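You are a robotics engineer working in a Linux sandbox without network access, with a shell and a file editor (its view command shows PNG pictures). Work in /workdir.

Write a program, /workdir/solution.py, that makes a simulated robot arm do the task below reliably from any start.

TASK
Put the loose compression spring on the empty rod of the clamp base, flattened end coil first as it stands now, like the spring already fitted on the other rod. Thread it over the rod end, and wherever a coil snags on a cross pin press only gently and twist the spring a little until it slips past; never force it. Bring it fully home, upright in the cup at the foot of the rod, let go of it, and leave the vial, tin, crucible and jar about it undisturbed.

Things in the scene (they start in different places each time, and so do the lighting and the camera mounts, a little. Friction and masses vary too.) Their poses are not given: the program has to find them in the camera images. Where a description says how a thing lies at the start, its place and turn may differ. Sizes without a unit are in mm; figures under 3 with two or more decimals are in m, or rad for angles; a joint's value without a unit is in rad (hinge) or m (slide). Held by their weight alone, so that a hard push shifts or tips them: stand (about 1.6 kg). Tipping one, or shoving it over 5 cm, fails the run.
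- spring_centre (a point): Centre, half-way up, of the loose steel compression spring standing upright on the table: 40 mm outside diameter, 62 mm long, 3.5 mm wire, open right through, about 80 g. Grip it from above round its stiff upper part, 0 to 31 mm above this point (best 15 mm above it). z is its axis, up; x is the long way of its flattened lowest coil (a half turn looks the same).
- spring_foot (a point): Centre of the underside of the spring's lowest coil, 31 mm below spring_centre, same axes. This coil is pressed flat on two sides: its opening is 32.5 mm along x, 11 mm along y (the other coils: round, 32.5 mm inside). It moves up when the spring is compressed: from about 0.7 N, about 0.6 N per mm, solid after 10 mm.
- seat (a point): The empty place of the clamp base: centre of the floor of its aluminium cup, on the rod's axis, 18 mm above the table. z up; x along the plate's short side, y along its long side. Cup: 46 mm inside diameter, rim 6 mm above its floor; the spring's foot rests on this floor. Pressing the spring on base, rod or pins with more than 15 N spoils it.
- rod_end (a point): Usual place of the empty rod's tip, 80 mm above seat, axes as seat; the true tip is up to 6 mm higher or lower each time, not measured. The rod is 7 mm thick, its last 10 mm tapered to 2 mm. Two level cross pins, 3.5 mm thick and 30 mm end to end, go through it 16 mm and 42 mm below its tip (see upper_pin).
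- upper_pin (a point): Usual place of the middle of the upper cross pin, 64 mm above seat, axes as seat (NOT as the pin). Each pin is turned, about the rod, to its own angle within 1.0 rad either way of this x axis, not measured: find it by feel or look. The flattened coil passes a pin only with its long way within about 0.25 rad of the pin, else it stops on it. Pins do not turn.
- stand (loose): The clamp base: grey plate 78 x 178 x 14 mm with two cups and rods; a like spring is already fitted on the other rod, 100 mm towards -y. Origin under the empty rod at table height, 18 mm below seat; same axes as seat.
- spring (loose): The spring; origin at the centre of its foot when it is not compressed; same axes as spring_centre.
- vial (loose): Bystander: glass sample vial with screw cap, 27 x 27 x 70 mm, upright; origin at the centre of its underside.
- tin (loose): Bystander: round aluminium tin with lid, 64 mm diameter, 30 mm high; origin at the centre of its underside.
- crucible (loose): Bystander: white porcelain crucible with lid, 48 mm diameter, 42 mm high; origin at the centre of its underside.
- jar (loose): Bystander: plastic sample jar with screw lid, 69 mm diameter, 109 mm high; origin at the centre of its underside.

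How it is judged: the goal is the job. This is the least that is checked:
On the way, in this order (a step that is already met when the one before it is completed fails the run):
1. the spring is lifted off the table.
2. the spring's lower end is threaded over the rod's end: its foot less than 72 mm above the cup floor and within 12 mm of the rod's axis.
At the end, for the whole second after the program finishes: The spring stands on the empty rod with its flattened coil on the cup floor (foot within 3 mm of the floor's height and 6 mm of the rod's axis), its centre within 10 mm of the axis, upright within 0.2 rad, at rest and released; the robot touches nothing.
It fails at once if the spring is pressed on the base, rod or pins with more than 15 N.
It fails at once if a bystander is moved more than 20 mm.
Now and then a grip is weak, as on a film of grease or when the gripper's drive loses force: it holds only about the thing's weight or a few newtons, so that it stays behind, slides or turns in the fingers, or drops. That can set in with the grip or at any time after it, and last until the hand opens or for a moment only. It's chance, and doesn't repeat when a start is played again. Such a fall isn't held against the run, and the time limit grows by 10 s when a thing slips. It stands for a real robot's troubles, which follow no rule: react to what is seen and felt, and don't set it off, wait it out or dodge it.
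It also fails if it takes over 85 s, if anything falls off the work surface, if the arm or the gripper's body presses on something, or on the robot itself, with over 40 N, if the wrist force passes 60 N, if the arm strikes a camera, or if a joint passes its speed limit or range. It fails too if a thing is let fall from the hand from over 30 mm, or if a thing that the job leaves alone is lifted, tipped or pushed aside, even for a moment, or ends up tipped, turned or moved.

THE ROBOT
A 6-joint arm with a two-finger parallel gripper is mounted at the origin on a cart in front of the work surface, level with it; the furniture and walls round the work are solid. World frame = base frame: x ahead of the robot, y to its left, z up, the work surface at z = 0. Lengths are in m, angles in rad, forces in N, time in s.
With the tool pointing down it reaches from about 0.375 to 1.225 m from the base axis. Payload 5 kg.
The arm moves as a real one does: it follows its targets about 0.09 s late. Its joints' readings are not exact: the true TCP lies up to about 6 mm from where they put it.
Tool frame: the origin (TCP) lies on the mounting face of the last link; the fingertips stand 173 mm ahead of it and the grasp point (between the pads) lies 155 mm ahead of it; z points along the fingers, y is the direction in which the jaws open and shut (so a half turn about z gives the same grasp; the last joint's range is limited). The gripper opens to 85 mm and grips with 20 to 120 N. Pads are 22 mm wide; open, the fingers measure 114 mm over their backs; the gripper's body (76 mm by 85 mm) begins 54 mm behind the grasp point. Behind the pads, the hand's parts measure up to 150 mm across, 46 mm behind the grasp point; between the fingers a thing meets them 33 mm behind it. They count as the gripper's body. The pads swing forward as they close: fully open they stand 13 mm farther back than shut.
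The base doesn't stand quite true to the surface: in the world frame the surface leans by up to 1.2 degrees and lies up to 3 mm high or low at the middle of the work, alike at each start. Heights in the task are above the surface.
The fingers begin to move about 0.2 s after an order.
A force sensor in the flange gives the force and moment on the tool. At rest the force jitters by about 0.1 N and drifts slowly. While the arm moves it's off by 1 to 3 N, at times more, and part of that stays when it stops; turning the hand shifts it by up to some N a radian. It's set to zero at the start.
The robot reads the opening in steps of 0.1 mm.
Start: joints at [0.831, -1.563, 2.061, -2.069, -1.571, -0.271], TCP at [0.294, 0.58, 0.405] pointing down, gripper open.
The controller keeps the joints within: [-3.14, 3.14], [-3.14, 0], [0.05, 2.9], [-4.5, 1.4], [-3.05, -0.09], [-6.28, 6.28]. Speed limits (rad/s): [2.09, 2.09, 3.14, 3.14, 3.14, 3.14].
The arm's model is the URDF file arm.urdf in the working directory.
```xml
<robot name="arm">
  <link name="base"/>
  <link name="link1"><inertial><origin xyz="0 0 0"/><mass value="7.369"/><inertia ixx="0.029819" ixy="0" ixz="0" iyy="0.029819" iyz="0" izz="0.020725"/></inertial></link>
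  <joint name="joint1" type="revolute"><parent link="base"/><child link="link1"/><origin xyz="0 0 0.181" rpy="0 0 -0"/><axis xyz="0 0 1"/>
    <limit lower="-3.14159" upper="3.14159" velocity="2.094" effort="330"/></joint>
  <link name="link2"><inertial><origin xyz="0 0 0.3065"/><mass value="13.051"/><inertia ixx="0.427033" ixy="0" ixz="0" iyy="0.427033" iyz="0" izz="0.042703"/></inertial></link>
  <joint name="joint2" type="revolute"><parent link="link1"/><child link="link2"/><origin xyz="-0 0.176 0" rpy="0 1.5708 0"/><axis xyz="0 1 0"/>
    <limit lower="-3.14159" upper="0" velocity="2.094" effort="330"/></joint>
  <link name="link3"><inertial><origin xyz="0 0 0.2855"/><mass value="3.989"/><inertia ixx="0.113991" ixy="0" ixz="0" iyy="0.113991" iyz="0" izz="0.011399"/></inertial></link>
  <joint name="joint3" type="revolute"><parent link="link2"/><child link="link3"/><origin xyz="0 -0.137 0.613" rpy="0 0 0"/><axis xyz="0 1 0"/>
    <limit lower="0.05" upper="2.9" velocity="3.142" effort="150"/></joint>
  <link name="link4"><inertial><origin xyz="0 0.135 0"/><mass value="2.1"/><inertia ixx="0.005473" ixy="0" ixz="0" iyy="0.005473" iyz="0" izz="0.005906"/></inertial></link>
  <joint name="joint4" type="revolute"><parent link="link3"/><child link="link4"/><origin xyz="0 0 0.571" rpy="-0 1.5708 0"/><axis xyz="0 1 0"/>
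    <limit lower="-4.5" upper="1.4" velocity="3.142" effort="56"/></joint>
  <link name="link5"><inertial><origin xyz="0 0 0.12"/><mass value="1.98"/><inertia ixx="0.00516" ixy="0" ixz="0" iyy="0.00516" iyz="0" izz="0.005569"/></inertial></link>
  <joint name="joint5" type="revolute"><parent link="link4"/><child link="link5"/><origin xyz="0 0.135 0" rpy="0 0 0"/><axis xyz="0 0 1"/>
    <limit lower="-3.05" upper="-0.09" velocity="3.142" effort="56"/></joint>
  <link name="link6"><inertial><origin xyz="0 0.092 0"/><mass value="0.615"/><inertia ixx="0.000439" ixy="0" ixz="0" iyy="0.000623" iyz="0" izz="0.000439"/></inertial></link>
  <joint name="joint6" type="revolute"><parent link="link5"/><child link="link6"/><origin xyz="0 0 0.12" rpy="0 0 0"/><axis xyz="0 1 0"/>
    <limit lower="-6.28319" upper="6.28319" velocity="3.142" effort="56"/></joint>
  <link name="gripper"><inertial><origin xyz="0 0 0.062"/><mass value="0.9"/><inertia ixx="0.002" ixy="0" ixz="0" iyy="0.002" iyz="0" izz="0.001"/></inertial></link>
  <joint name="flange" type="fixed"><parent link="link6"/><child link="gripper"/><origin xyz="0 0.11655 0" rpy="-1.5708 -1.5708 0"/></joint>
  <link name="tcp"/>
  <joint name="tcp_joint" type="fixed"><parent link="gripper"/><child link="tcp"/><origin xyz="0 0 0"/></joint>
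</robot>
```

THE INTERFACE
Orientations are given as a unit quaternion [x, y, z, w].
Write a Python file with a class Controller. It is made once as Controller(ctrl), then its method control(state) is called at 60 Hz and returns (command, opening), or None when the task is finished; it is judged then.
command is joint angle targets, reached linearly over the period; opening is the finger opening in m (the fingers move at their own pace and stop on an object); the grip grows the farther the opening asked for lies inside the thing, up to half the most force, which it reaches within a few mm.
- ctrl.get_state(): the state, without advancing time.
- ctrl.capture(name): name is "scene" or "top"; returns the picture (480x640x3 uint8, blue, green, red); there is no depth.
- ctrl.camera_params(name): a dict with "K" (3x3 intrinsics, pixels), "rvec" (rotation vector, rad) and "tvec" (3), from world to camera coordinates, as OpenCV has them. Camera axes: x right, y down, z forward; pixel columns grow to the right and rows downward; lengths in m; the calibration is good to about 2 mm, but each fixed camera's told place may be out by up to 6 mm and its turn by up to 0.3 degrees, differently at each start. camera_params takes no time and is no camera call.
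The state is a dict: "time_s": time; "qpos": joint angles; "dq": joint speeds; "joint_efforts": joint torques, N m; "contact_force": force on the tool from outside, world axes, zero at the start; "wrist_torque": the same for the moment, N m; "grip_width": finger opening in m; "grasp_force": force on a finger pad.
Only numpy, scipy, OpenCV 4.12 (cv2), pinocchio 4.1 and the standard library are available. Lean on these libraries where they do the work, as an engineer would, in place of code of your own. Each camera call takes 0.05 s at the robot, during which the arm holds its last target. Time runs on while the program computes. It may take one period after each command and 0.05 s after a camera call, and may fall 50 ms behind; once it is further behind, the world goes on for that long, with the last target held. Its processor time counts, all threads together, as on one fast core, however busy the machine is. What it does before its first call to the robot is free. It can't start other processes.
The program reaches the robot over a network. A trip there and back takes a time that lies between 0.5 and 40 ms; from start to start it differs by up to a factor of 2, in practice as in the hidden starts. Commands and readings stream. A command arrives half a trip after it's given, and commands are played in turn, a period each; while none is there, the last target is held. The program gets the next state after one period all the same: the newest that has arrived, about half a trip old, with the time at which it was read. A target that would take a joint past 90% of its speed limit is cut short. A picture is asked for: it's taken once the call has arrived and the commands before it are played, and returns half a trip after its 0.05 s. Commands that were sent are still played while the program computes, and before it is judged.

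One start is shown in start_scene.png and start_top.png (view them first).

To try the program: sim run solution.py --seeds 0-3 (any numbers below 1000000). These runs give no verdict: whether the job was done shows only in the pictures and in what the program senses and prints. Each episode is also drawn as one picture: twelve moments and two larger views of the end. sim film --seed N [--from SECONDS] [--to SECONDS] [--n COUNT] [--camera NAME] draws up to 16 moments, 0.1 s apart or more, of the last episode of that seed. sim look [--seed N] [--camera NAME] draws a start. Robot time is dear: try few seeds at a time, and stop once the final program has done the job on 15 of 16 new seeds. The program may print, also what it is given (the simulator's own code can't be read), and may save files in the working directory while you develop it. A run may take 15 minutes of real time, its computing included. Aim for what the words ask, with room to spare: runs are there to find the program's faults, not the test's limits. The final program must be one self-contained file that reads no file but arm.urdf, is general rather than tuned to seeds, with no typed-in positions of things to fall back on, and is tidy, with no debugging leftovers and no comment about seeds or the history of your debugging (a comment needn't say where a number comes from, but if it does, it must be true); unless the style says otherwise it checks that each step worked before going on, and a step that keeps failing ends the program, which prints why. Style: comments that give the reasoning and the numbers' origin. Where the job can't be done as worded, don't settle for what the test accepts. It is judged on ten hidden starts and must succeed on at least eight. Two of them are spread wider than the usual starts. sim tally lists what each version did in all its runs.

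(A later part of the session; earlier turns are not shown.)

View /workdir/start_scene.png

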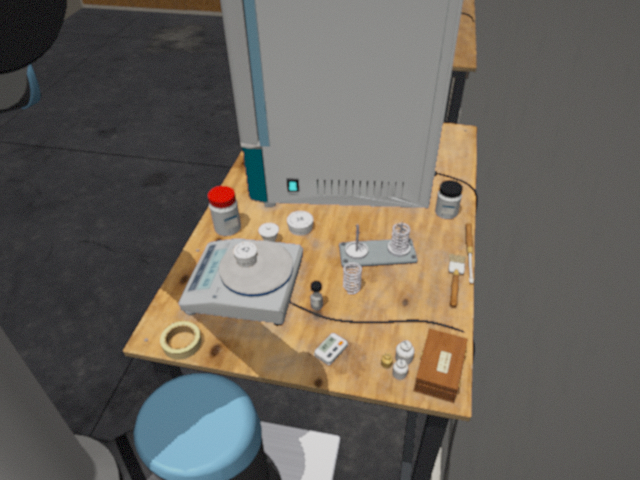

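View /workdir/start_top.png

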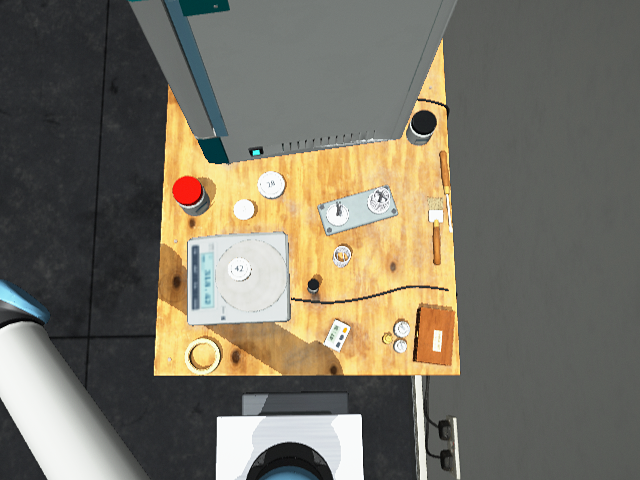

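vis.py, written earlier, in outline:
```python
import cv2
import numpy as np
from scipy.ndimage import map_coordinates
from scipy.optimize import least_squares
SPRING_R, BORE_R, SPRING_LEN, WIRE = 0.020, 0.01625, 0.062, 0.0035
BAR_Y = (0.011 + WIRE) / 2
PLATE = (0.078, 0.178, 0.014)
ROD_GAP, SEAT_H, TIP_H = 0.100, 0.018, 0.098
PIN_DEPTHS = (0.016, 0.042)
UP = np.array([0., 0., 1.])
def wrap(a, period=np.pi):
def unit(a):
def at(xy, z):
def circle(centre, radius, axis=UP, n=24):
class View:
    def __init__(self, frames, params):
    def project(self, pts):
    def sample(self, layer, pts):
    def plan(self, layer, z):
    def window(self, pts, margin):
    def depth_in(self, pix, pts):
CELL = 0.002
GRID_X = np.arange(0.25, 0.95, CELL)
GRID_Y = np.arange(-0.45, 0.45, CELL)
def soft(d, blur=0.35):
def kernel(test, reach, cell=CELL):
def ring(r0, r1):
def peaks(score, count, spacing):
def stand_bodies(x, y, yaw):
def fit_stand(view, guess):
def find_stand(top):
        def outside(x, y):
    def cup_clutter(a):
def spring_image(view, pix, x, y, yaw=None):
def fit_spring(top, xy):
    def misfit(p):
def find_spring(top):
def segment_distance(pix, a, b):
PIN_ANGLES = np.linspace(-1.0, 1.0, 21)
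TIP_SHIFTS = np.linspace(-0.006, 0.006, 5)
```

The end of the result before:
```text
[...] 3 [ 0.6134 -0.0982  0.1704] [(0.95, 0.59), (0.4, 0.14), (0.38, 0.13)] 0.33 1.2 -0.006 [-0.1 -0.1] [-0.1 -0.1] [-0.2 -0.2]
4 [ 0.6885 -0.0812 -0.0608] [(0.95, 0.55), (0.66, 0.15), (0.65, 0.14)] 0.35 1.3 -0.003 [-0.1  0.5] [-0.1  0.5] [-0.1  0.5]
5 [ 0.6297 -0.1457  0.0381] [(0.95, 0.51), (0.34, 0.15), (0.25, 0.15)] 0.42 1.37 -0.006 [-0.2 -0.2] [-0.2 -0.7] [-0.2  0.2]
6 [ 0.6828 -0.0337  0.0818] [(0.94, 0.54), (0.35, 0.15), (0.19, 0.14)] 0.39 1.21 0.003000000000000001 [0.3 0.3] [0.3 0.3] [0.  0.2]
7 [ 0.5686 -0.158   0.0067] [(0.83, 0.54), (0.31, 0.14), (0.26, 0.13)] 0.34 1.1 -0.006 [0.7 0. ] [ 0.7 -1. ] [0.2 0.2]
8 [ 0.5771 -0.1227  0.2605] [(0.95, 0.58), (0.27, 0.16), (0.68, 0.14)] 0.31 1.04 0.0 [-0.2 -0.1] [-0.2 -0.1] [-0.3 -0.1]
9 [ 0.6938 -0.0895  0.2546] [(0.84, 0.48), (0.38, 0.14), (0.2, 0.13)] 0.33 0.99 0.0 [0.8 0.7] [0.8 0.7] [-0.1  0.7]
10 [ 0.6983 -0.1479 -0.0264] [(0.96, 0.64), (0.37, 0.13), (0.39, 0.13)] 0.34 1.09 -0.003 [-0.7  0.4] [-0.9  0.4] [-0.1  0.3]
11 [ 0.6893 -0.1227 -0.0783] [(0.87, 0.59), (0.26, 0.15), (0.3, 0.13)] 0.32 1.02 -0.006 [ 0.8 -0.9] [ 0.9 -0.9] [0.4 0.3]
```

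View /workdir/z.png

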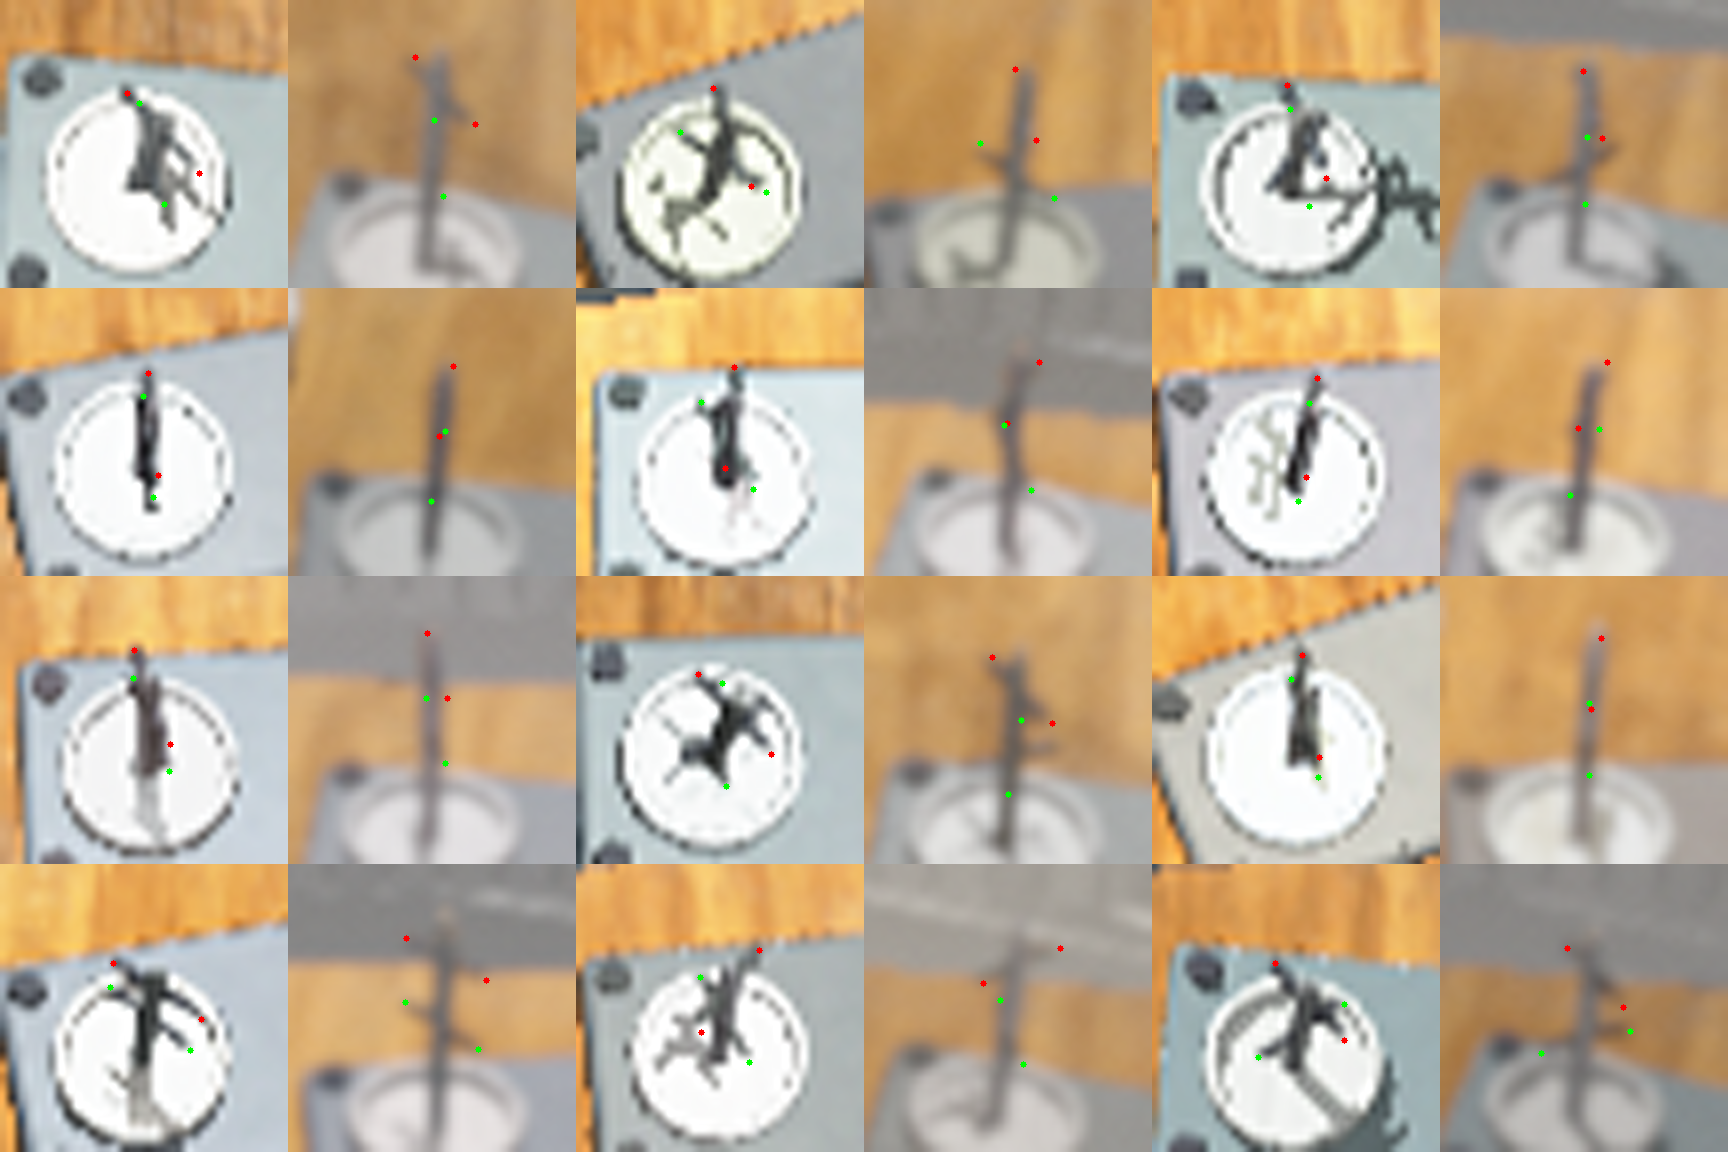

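```bash
cd /workdir; cat > exp1_body.py <<'E'
import pinocchio as pin, pickle, time
DT=1/60; GRASP=0.155
class Controller:
    def __init__(s, ctrl):
        s.model=pin.buildModelFromUrdf('arm.urdf'); s.data=s.model.createData(); s.fid=s.model.getFrameId('tcp')
        s.c=ctrl; s.st=ctrl.get_state(); s.q=np.array(s.st['qpos']); s.p,s.yaw=s.fk(s.q); s.open=0.085
        s.log=[]; s.pics=[]; s.tag=''; s.g=s.job()
    def fk(s,q):
        pin.framesForwardKinematics(s.model,s.data,np.asarray(q)); T=s.data.oMf[s.fid]
        return T.translation+GRASP*T.rotation[:,2], np.arctan2(T.rotation[1,0],T.rotation[0,0])
    def ik(s):
        x=unit(s.yaw); R=np.c_[x,np.cross(-UP,x),-UP]; G=pin.SE3(R,s.p+GRASP*UP)
        for _ in range(2):
            J=pin.computeFrameJacobian(s.model,s.data,s.q,s.fid); pin.framesForwardKinematics(s.model,s.data,s.q)
            s.q=s.q+np.linalg.solve(J,pin.log6(s.data.oMf[s.fid].actInv(G)).vector)
    def control(s,st):
        s.st=st; s.here,s.hy=s.fk(st['qpos']); s.f=np.array(st['contact_force'])
        s.log.append((s.tag,np.r_[st['time_s'],s.p,s.yaw,s.here,s.hy,s.f,st['wrist_torque'],st['grip_width'],st['grasp_force'],s.open]))
        try: next(s.g)
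        except StopIteration:
            fn='data/e%d.pkl'%time.time_ns(); pickle.dump((s.log,s.pics),open(fn,'wb')); print(fn); return None
        s.ik(); return s.q.copy(), s.open
    def wait(s,t):
        for _ in range(int(t/DT)): yield
    def move(s,p,yaw=None,v=0.4):
        yaw=s.yaw if yaw is None else yaw; p0,y0=s.p.copy(),s.yaw
        d=np.linalg.norm(p-p0); T=max(d/v*1.3,np.sqrt(5.8*d/2.),abs(yaw-y0)/1.2,.2); n=int(T/DT)+1
        for k in range(1,n+1):
            u=k/n; u=u**3*(10-15*u+6*u*u); s.p=p0+u*(p-p0); s.yaw=y0+u*(yaw-y0); yield
    def look(s):
        fr={n:([s.c.capture(n) for _ in range(2)],s.c.camera_params(n)) for n in('top','scene')}
        s.pics.append((s.tag,s.here,s.hy,fr)); return View(*fr['top']),View(*fr['scene'])
    def mf(s,n=8):
        F=[]
        for _ in range(n): yield; F.append(s.f)
        return np.mean(F,0)
    def probe(s,d,dist,v,th):
        yield from s.wait(.2); f0=yield from s.mf(); p0=s.p.copy(); h=[]
        while (s.p-p0)@d<dist:
            s.p=s.p+d*v*DT; yield; h.append((f0-s.f)@d)
            if np.mean(h[-3:])>th:
                print(s.tag,'hit',(s.here*1000).round(1)); return s.here.copy()
        print(s.tag,'none'); return None
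    def job(s):
        top,sc=s.look(); stand,_=find_stand(top); sp=find_spring(top)[0][0]; print('stand',stand,'spring',sp,s.yaw)
        s2,_=fit_stand(sc,stand); s2,_=fit_stand(sc,s2)
        ev=pin_evidence(top,stand)+pin_evidence(sc,s2); k=ev.max(2).sum(1).argmax(); ang=PIN_ANGLES[ev[k].argmax(1)]; print(ang)
        s.tag='go'; y=s.yaw+wrap(np.pi/4-s.yaw); xy=sp[:2]
        yield from s.move(at(xy,.15),y); yield from s.move(at(xy,.05),v=.2)
        for dy in(0,np.pi/2):
            s.tag='sq'
            if dy: yield from s.move(at(xy,.1)); yield from s.move(at(xy,.1),y+dy); yield from s.move(at(xy,.05))
            yield from s.wait(.2); s.look()
            while s.open>.036: s.open-=.04*DT; yield
            yield from s.wait(.5); s.look(); print('w',s.st['grip_width'],s.st['grasp_force']); s.open=.075; yield from s.wait(.7)
        yield from s.move(at(xy,.1)); s.open=.026; yield from s.wait(.9)
        s.tag='top'; h=yield from s.probe(-UP,.04,.012,2.5); yield from s.wait(.4); s.look()
        ztab=h[2]-.016-.062+.003
        s.tag='park'; yield from s.move(at(xy,.15)); s.open=.07; yield from s.move(np.array([.36,.34,.2])); yield from s.wait(.2)
        top,sc=s.look(); sp2=find_spring(top)[0][0]; print('spring',sp2,'offset',(xy-sp2[:2])*1000,'ztab',ztab)
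        rod=stand[:2]+xy-sp2[:2]
        rel=wrap(stand[2]+ang.mean()-0.1)   # slot minus hand
        y=s.yaw+wrap(sp2[2]-rel-s.yaw)
        s.tag='back'; yield from s.move(at(xy,.15),y); yield from s.move(at(xy,ztab+.059),v=.2)
        s.open=.03; yield from s.wait(1.); print('w',s.st['grip_width'],s.st['grasp_force']); s.look()
        s.tag='lift'; yield from s.move(at(xy,ztab+.059+.12),v=.2); yield from s.wait(.3); s.look()
        y=s.yaw+wrap(stand[2]+ang[0]+.6-rel-s.yaw)
        yield from s.move(at(rod,ztab+.059+.112),y,v=.2); yield from s.wait(.3); s.look()
        s.tag='down'; h=yield from s.probe(-UP,.05,.01,1.5)
        if h is None: return
        yield from s.wait(.4)
        yield from s.move(at(s.p,h[2]+.0035))
        for a in (np.pi/2,0):
            d=unit(s.yaw+rel+a); c=s.p.copy(); hs=[]
            for sg in(1,-1):
                s.tag='side'; r=yield from s.probe(sg*d,.017 if a==0 else .007,.006,1.5); yield from s.wait(.3); hs.append(r); yield from s.move(c)
            if hs[0] is None or hs[1] is None: return
            print('span',(hs[0]-hs[1])@d*1000,'shift',((hs[0]+hs[1])/2-s.here)@d*1000)
            yield from s.wait(.3)
            yield from s.move(c+d*(((hs[0]+hs[1])/2-s.here)@d))
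        s.tag='down'; h=yield from s.probe(-UP,.01,.006,2.); yield from s.wait(.4)
        s.tag='twist'
        for _ in range(84): s.yaw-=.4*DT; yield
        s.tag='down2'; h=yield from s.probe(-UP,.08,.006,2.); yield from s.wait(.4); s.look()
E
cat vis.py exp1_body.py > exp1.py; time sim run exp1.py --seeds 0-1
```

```text
seed 0: ran (40.51 s, 1.38 s of it while the program computed)
  peaks (forces smoothed over 0.04 s; joint_speed as a share of its limit): {'wrist_N': 2.94, 'joint_speed': 0.77}
  printed:
    stand [ 0.57310714 -0.16111255 -0.09045144] spring [ 0.5605289  -0.06905803  0.32223644] 1.1020180344727426
    [0.8 0.3]
    w 0.0371 59.85960893332958
    w 0.0371 59.8320896923542
    top hit [560.6 -69.1  76.7]
    spring [ 0.56373124 -0.07381886  0.2790084 ] offset [-3.20234117  4.76082667] ztab 0.0017327848721715835
    w 0.036252 59.79862628504634
    down hit [ 569.9 -156.4  148. ]
    side hit [ 574.  -157.4  151.3]
    side hit [ 568.9 -156.1  151.5]
    span 5.248602350491238 shift 2.3403566736959607
    side hit [ 568.5 -167.4  151.4]
    side none
    data/e1799217356069487036.pkl
seed 1: ran (35.63 s, 1.82 s of it while the program computed)
  peaks (forces smoothed over 0.04 s; joint_speed as a share of its limit): {'wrist_N': 2.94, 'joint_speed': 0.7}
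  printed:
    stand [ 0.63544097 -0.14390358  0.33254796] spring [ 0.52558092 -0.08925998  0.46533187] 1.1020002149643795
    [-0.1  0.6]
    w 0.0371 59.8607262969017
    w 0.0371 59.824533239006996
    top hit [525.6 -89.3  77.7]
    spring [ 0.52078714 -0.08580874  0.50220772] offset [ 4.793773   -3.45123941] ztab 0.002713389697811608
    w 0.036358 59.79851111769676
    down hit [ 640.2 -147.3  142.4]
    side none
    side none
    data/e1799217342299829121.pkl
seed 0 drawn, picture: /workdir/pics/film_14_0.png
seed 1 drawn, picture: /workdir/pics/film_14_1.png
2 run

real	6m39.540s
user	0m0.052s
sys	0m0.027s
```

```bash
cd /workdir; python3 -c "import matplotlib; print(matplotlib.__version__)"; cat > plot.py <<'E'
import pickle,sys,numpy as np,cv2
def plot(fn,t0=0,t1=999,out='z.png'):
    log=pickle.load(open(fn,'rb'))[0]; A=np.array([l[1] for l in log]); tags=np.array([l[0] for l in log])
    m=(A[:,0]>=t0)&(A[:,0]<=t1); A=A[m]; tags=tags[m]; t=A[:,0]
    P=[('F',A[:,9:12]),('M',A[:,12:15]),('xy-end mm',(A[:,5:7]-np.median(A[:,5:7],0))*1e3),('z mm',A[:,[3,7]]*1e3),('yaw',A[:,[4]]),('err mm',(A[:,5:8]-A[:,1:4])*1e3),('w,gf',np.c_[A[:,15]*1e3,A[:,16],A[:,17]*1e3])]
    W=1800;Hs=[330,170,150,150,100,120,120];ims=[]
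    for (nm,Y),H in zip(P,Hs):
        im=np.full((H,W,3),255,'uint8'); lo,hi=Y.min(),Y.max()+1e-6
        if nm=='err mm': lo,hi=-2,2
        X=60+(t-t[0])/(t[-1]-t[0])*(W-70); f=lambda y:H-8-(y-lo)/(hi-lo)*(H-16)
        for g in np.linspace(lo,hi,6): cv2.line(im,(60,int(f(g))),(W,int(f(g))),(225,)*3); cv2.putText(im,'%.3g'%g,(0,int(f(g))+4),0,.4,(0,0,0))
        for s in range(int(t[0])+1,int(t[-1])+1):
            x=int(np.interp(s,t,X)); cv2.line(im,(x,0),(x,H),(235,)*3)
            if nm=='F': cv2.putText(im,str(s),(x,H-2),0,.35,(0,0,0))
        for k,c in zip(range(Y.shape[1]),[(0,0,255),(0,160,0),(255,0,0)]): cv2.polylines(im,[np.c_[X,np.clip(f(Y[:,k]),0,H)].astype('int32')],False,c)
        cv2.putText(im,nm,(70,14),0,.5,(0,0,0))
        if nm=='M':
            for n,i in enumerate(np.nonzero(tags[1:]!=tags[:-1])[0]): cv2.putText(im,tags[i+1],(int(X[i]),30+12*(n%4)),0,.4,(0,0,0))
        im[-1]=0; ims.append(im)
    cv2.imwrite(out,np.vstack(ims))
if __name__=='__main__': plot(sys.argv[1],*map(float,sys.argv[2:4]),*sys.argv[4:])
E
python3 plot.py data/e1799217356069487036.pkl 0 99 z.png;python3 plot.py data/e1799217342299829121.pkl 0 99 z2.png
```

View /workdir/z.png

View /workdir/z2.png

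View /workdir/pics/film_14_0.png

```text
Traceback (most recent call last):
  File "<string>", line 1, in <module>
    import matplotlib; print(matplotlib.__version__)
    ^^^^^^^^^^^^^^^^^
ModuleNotFoundError: No module named 'matplotlib'
```

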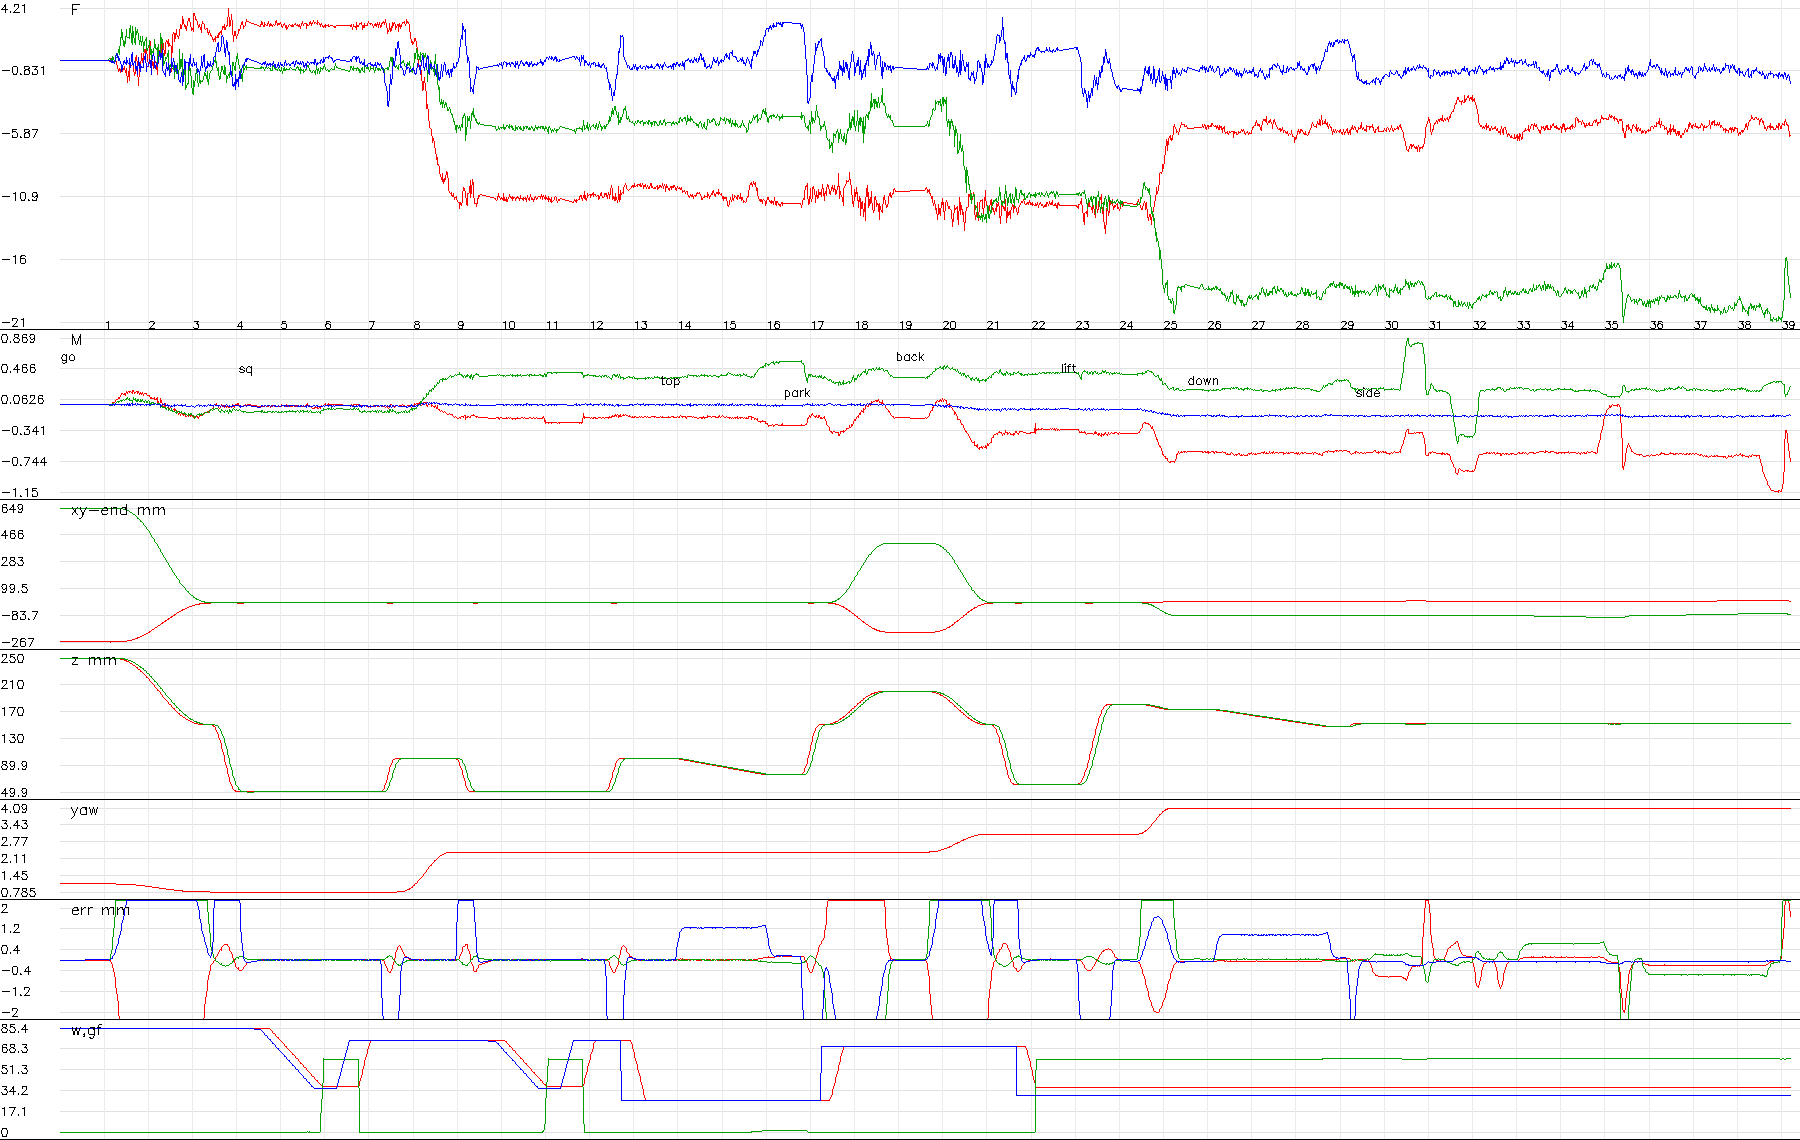

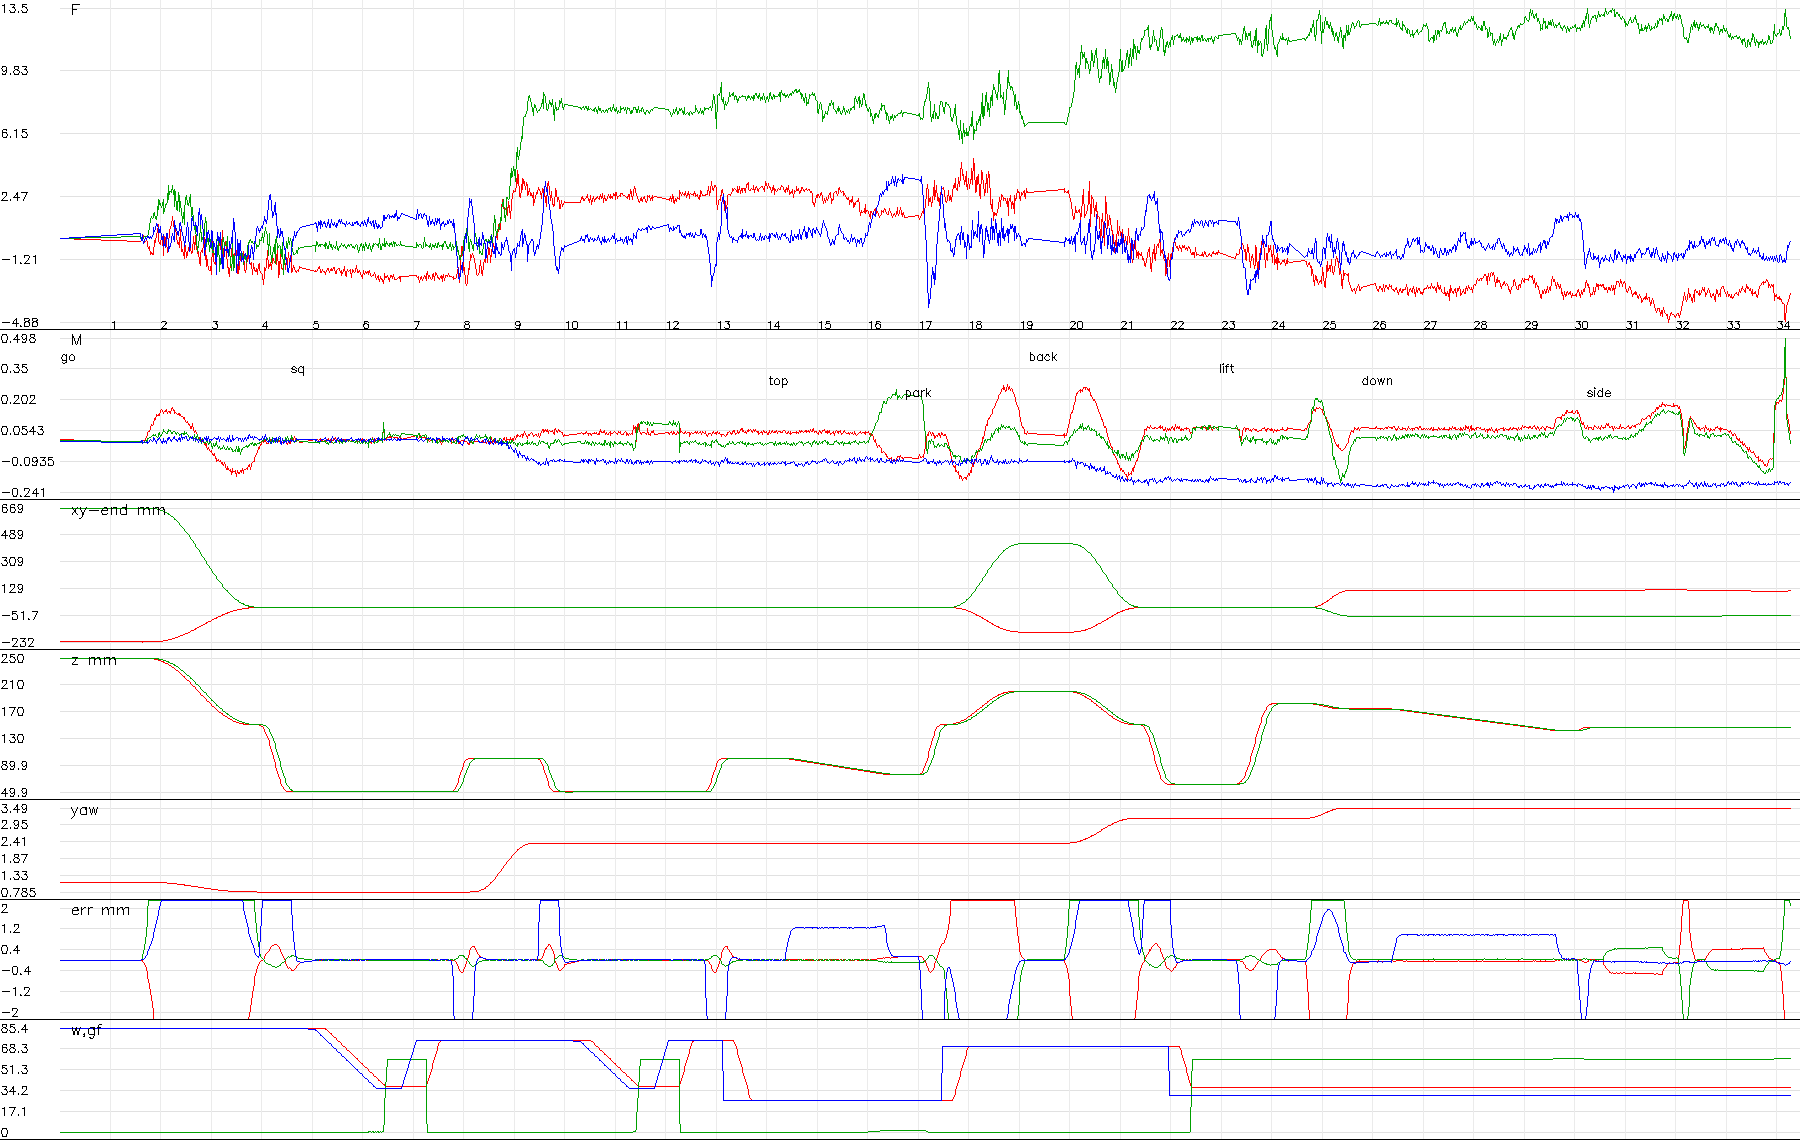

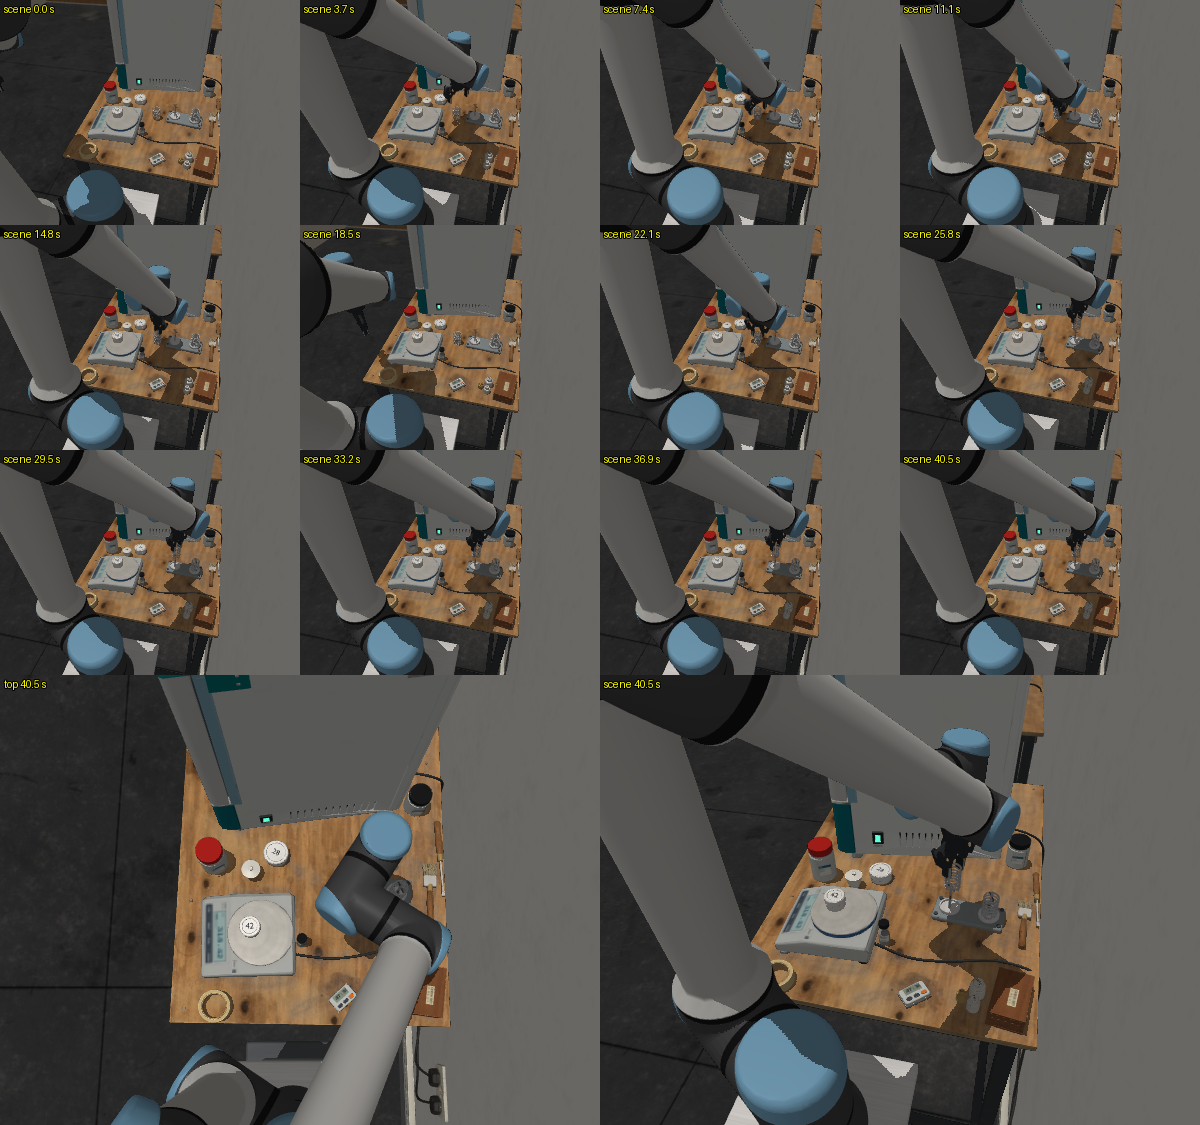

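```bash
cd /workdir; python3 plot.py data/e1799217356069487036.pkl 25.5 99 z.png;python3 plot.py data/e1799217342299829121.pkl 26 99 z2.png
cat > pv.py <<'E'
import pickle,sys; from vis import *
R=[]
for fn in sys.argv[1:]:
    T=[]
    for tag,p,y,fr in pickle.load(open(fn,'rb'))[1]:
        if tag in('','park'): continue
        v=View(*fr['scene']); c=v.project(p-.02*UP).astype(int)-30
        T.append(cv2.resize(v.img[c[1]:c[1]+70,c[0]:c[0]+60],None,fx=4,fy=4,interpolation=cv2.INTER_CUBIC).clip(0,255).astype('uint8'))
    R.append(np.hstack(T[:8]))
cv2.imwrite('z3.png',np.vstack(R))
E
python3 pv.py data/e1799217356069487036.pkl data/e1799217342299829121.pkl
```

View /workdir/z.png

View /workdir/z2.png

View /workdir/z3.png

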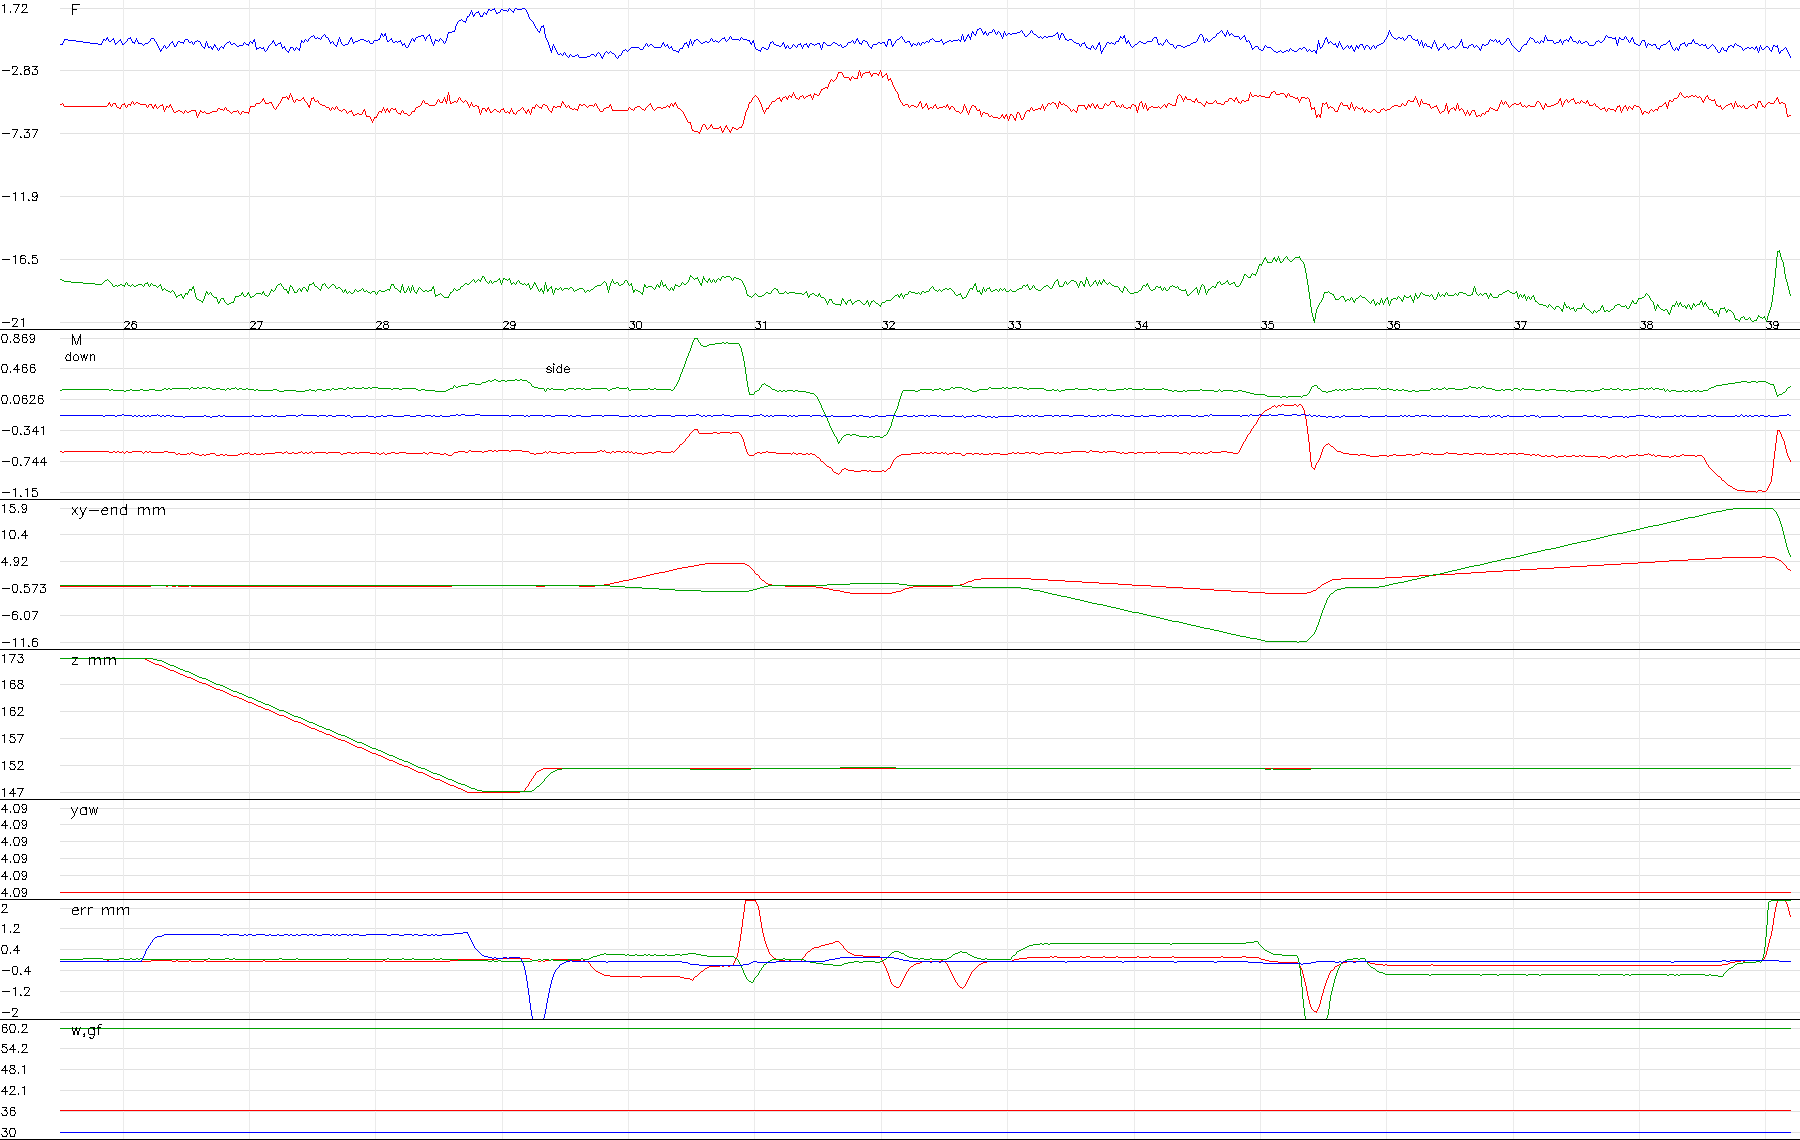

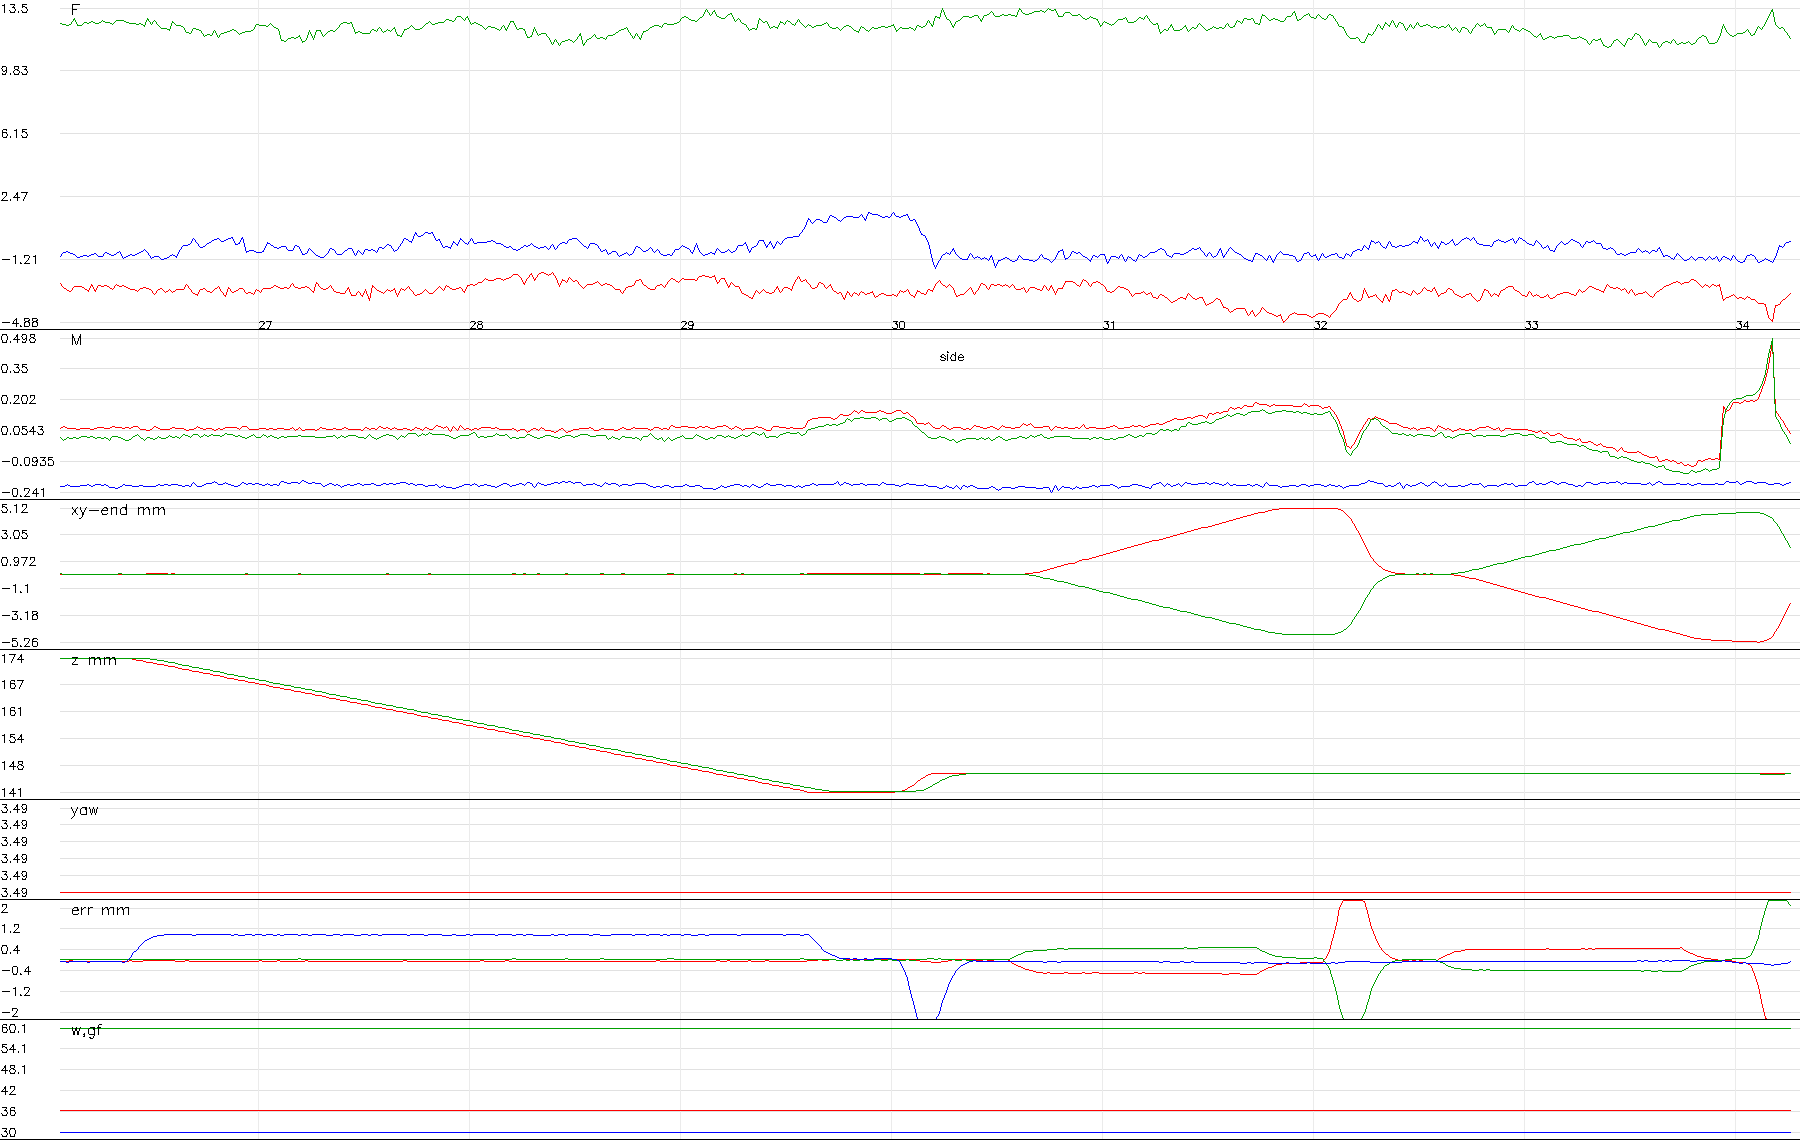

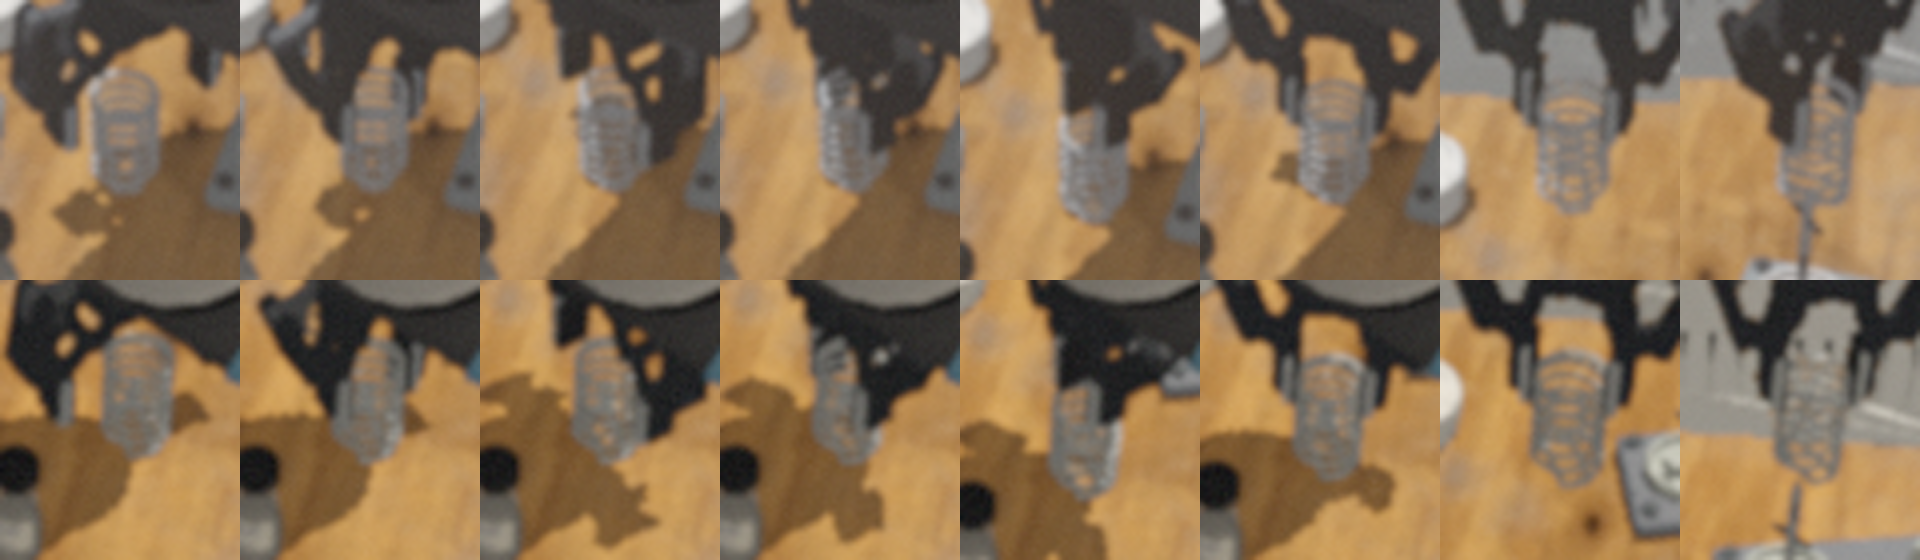

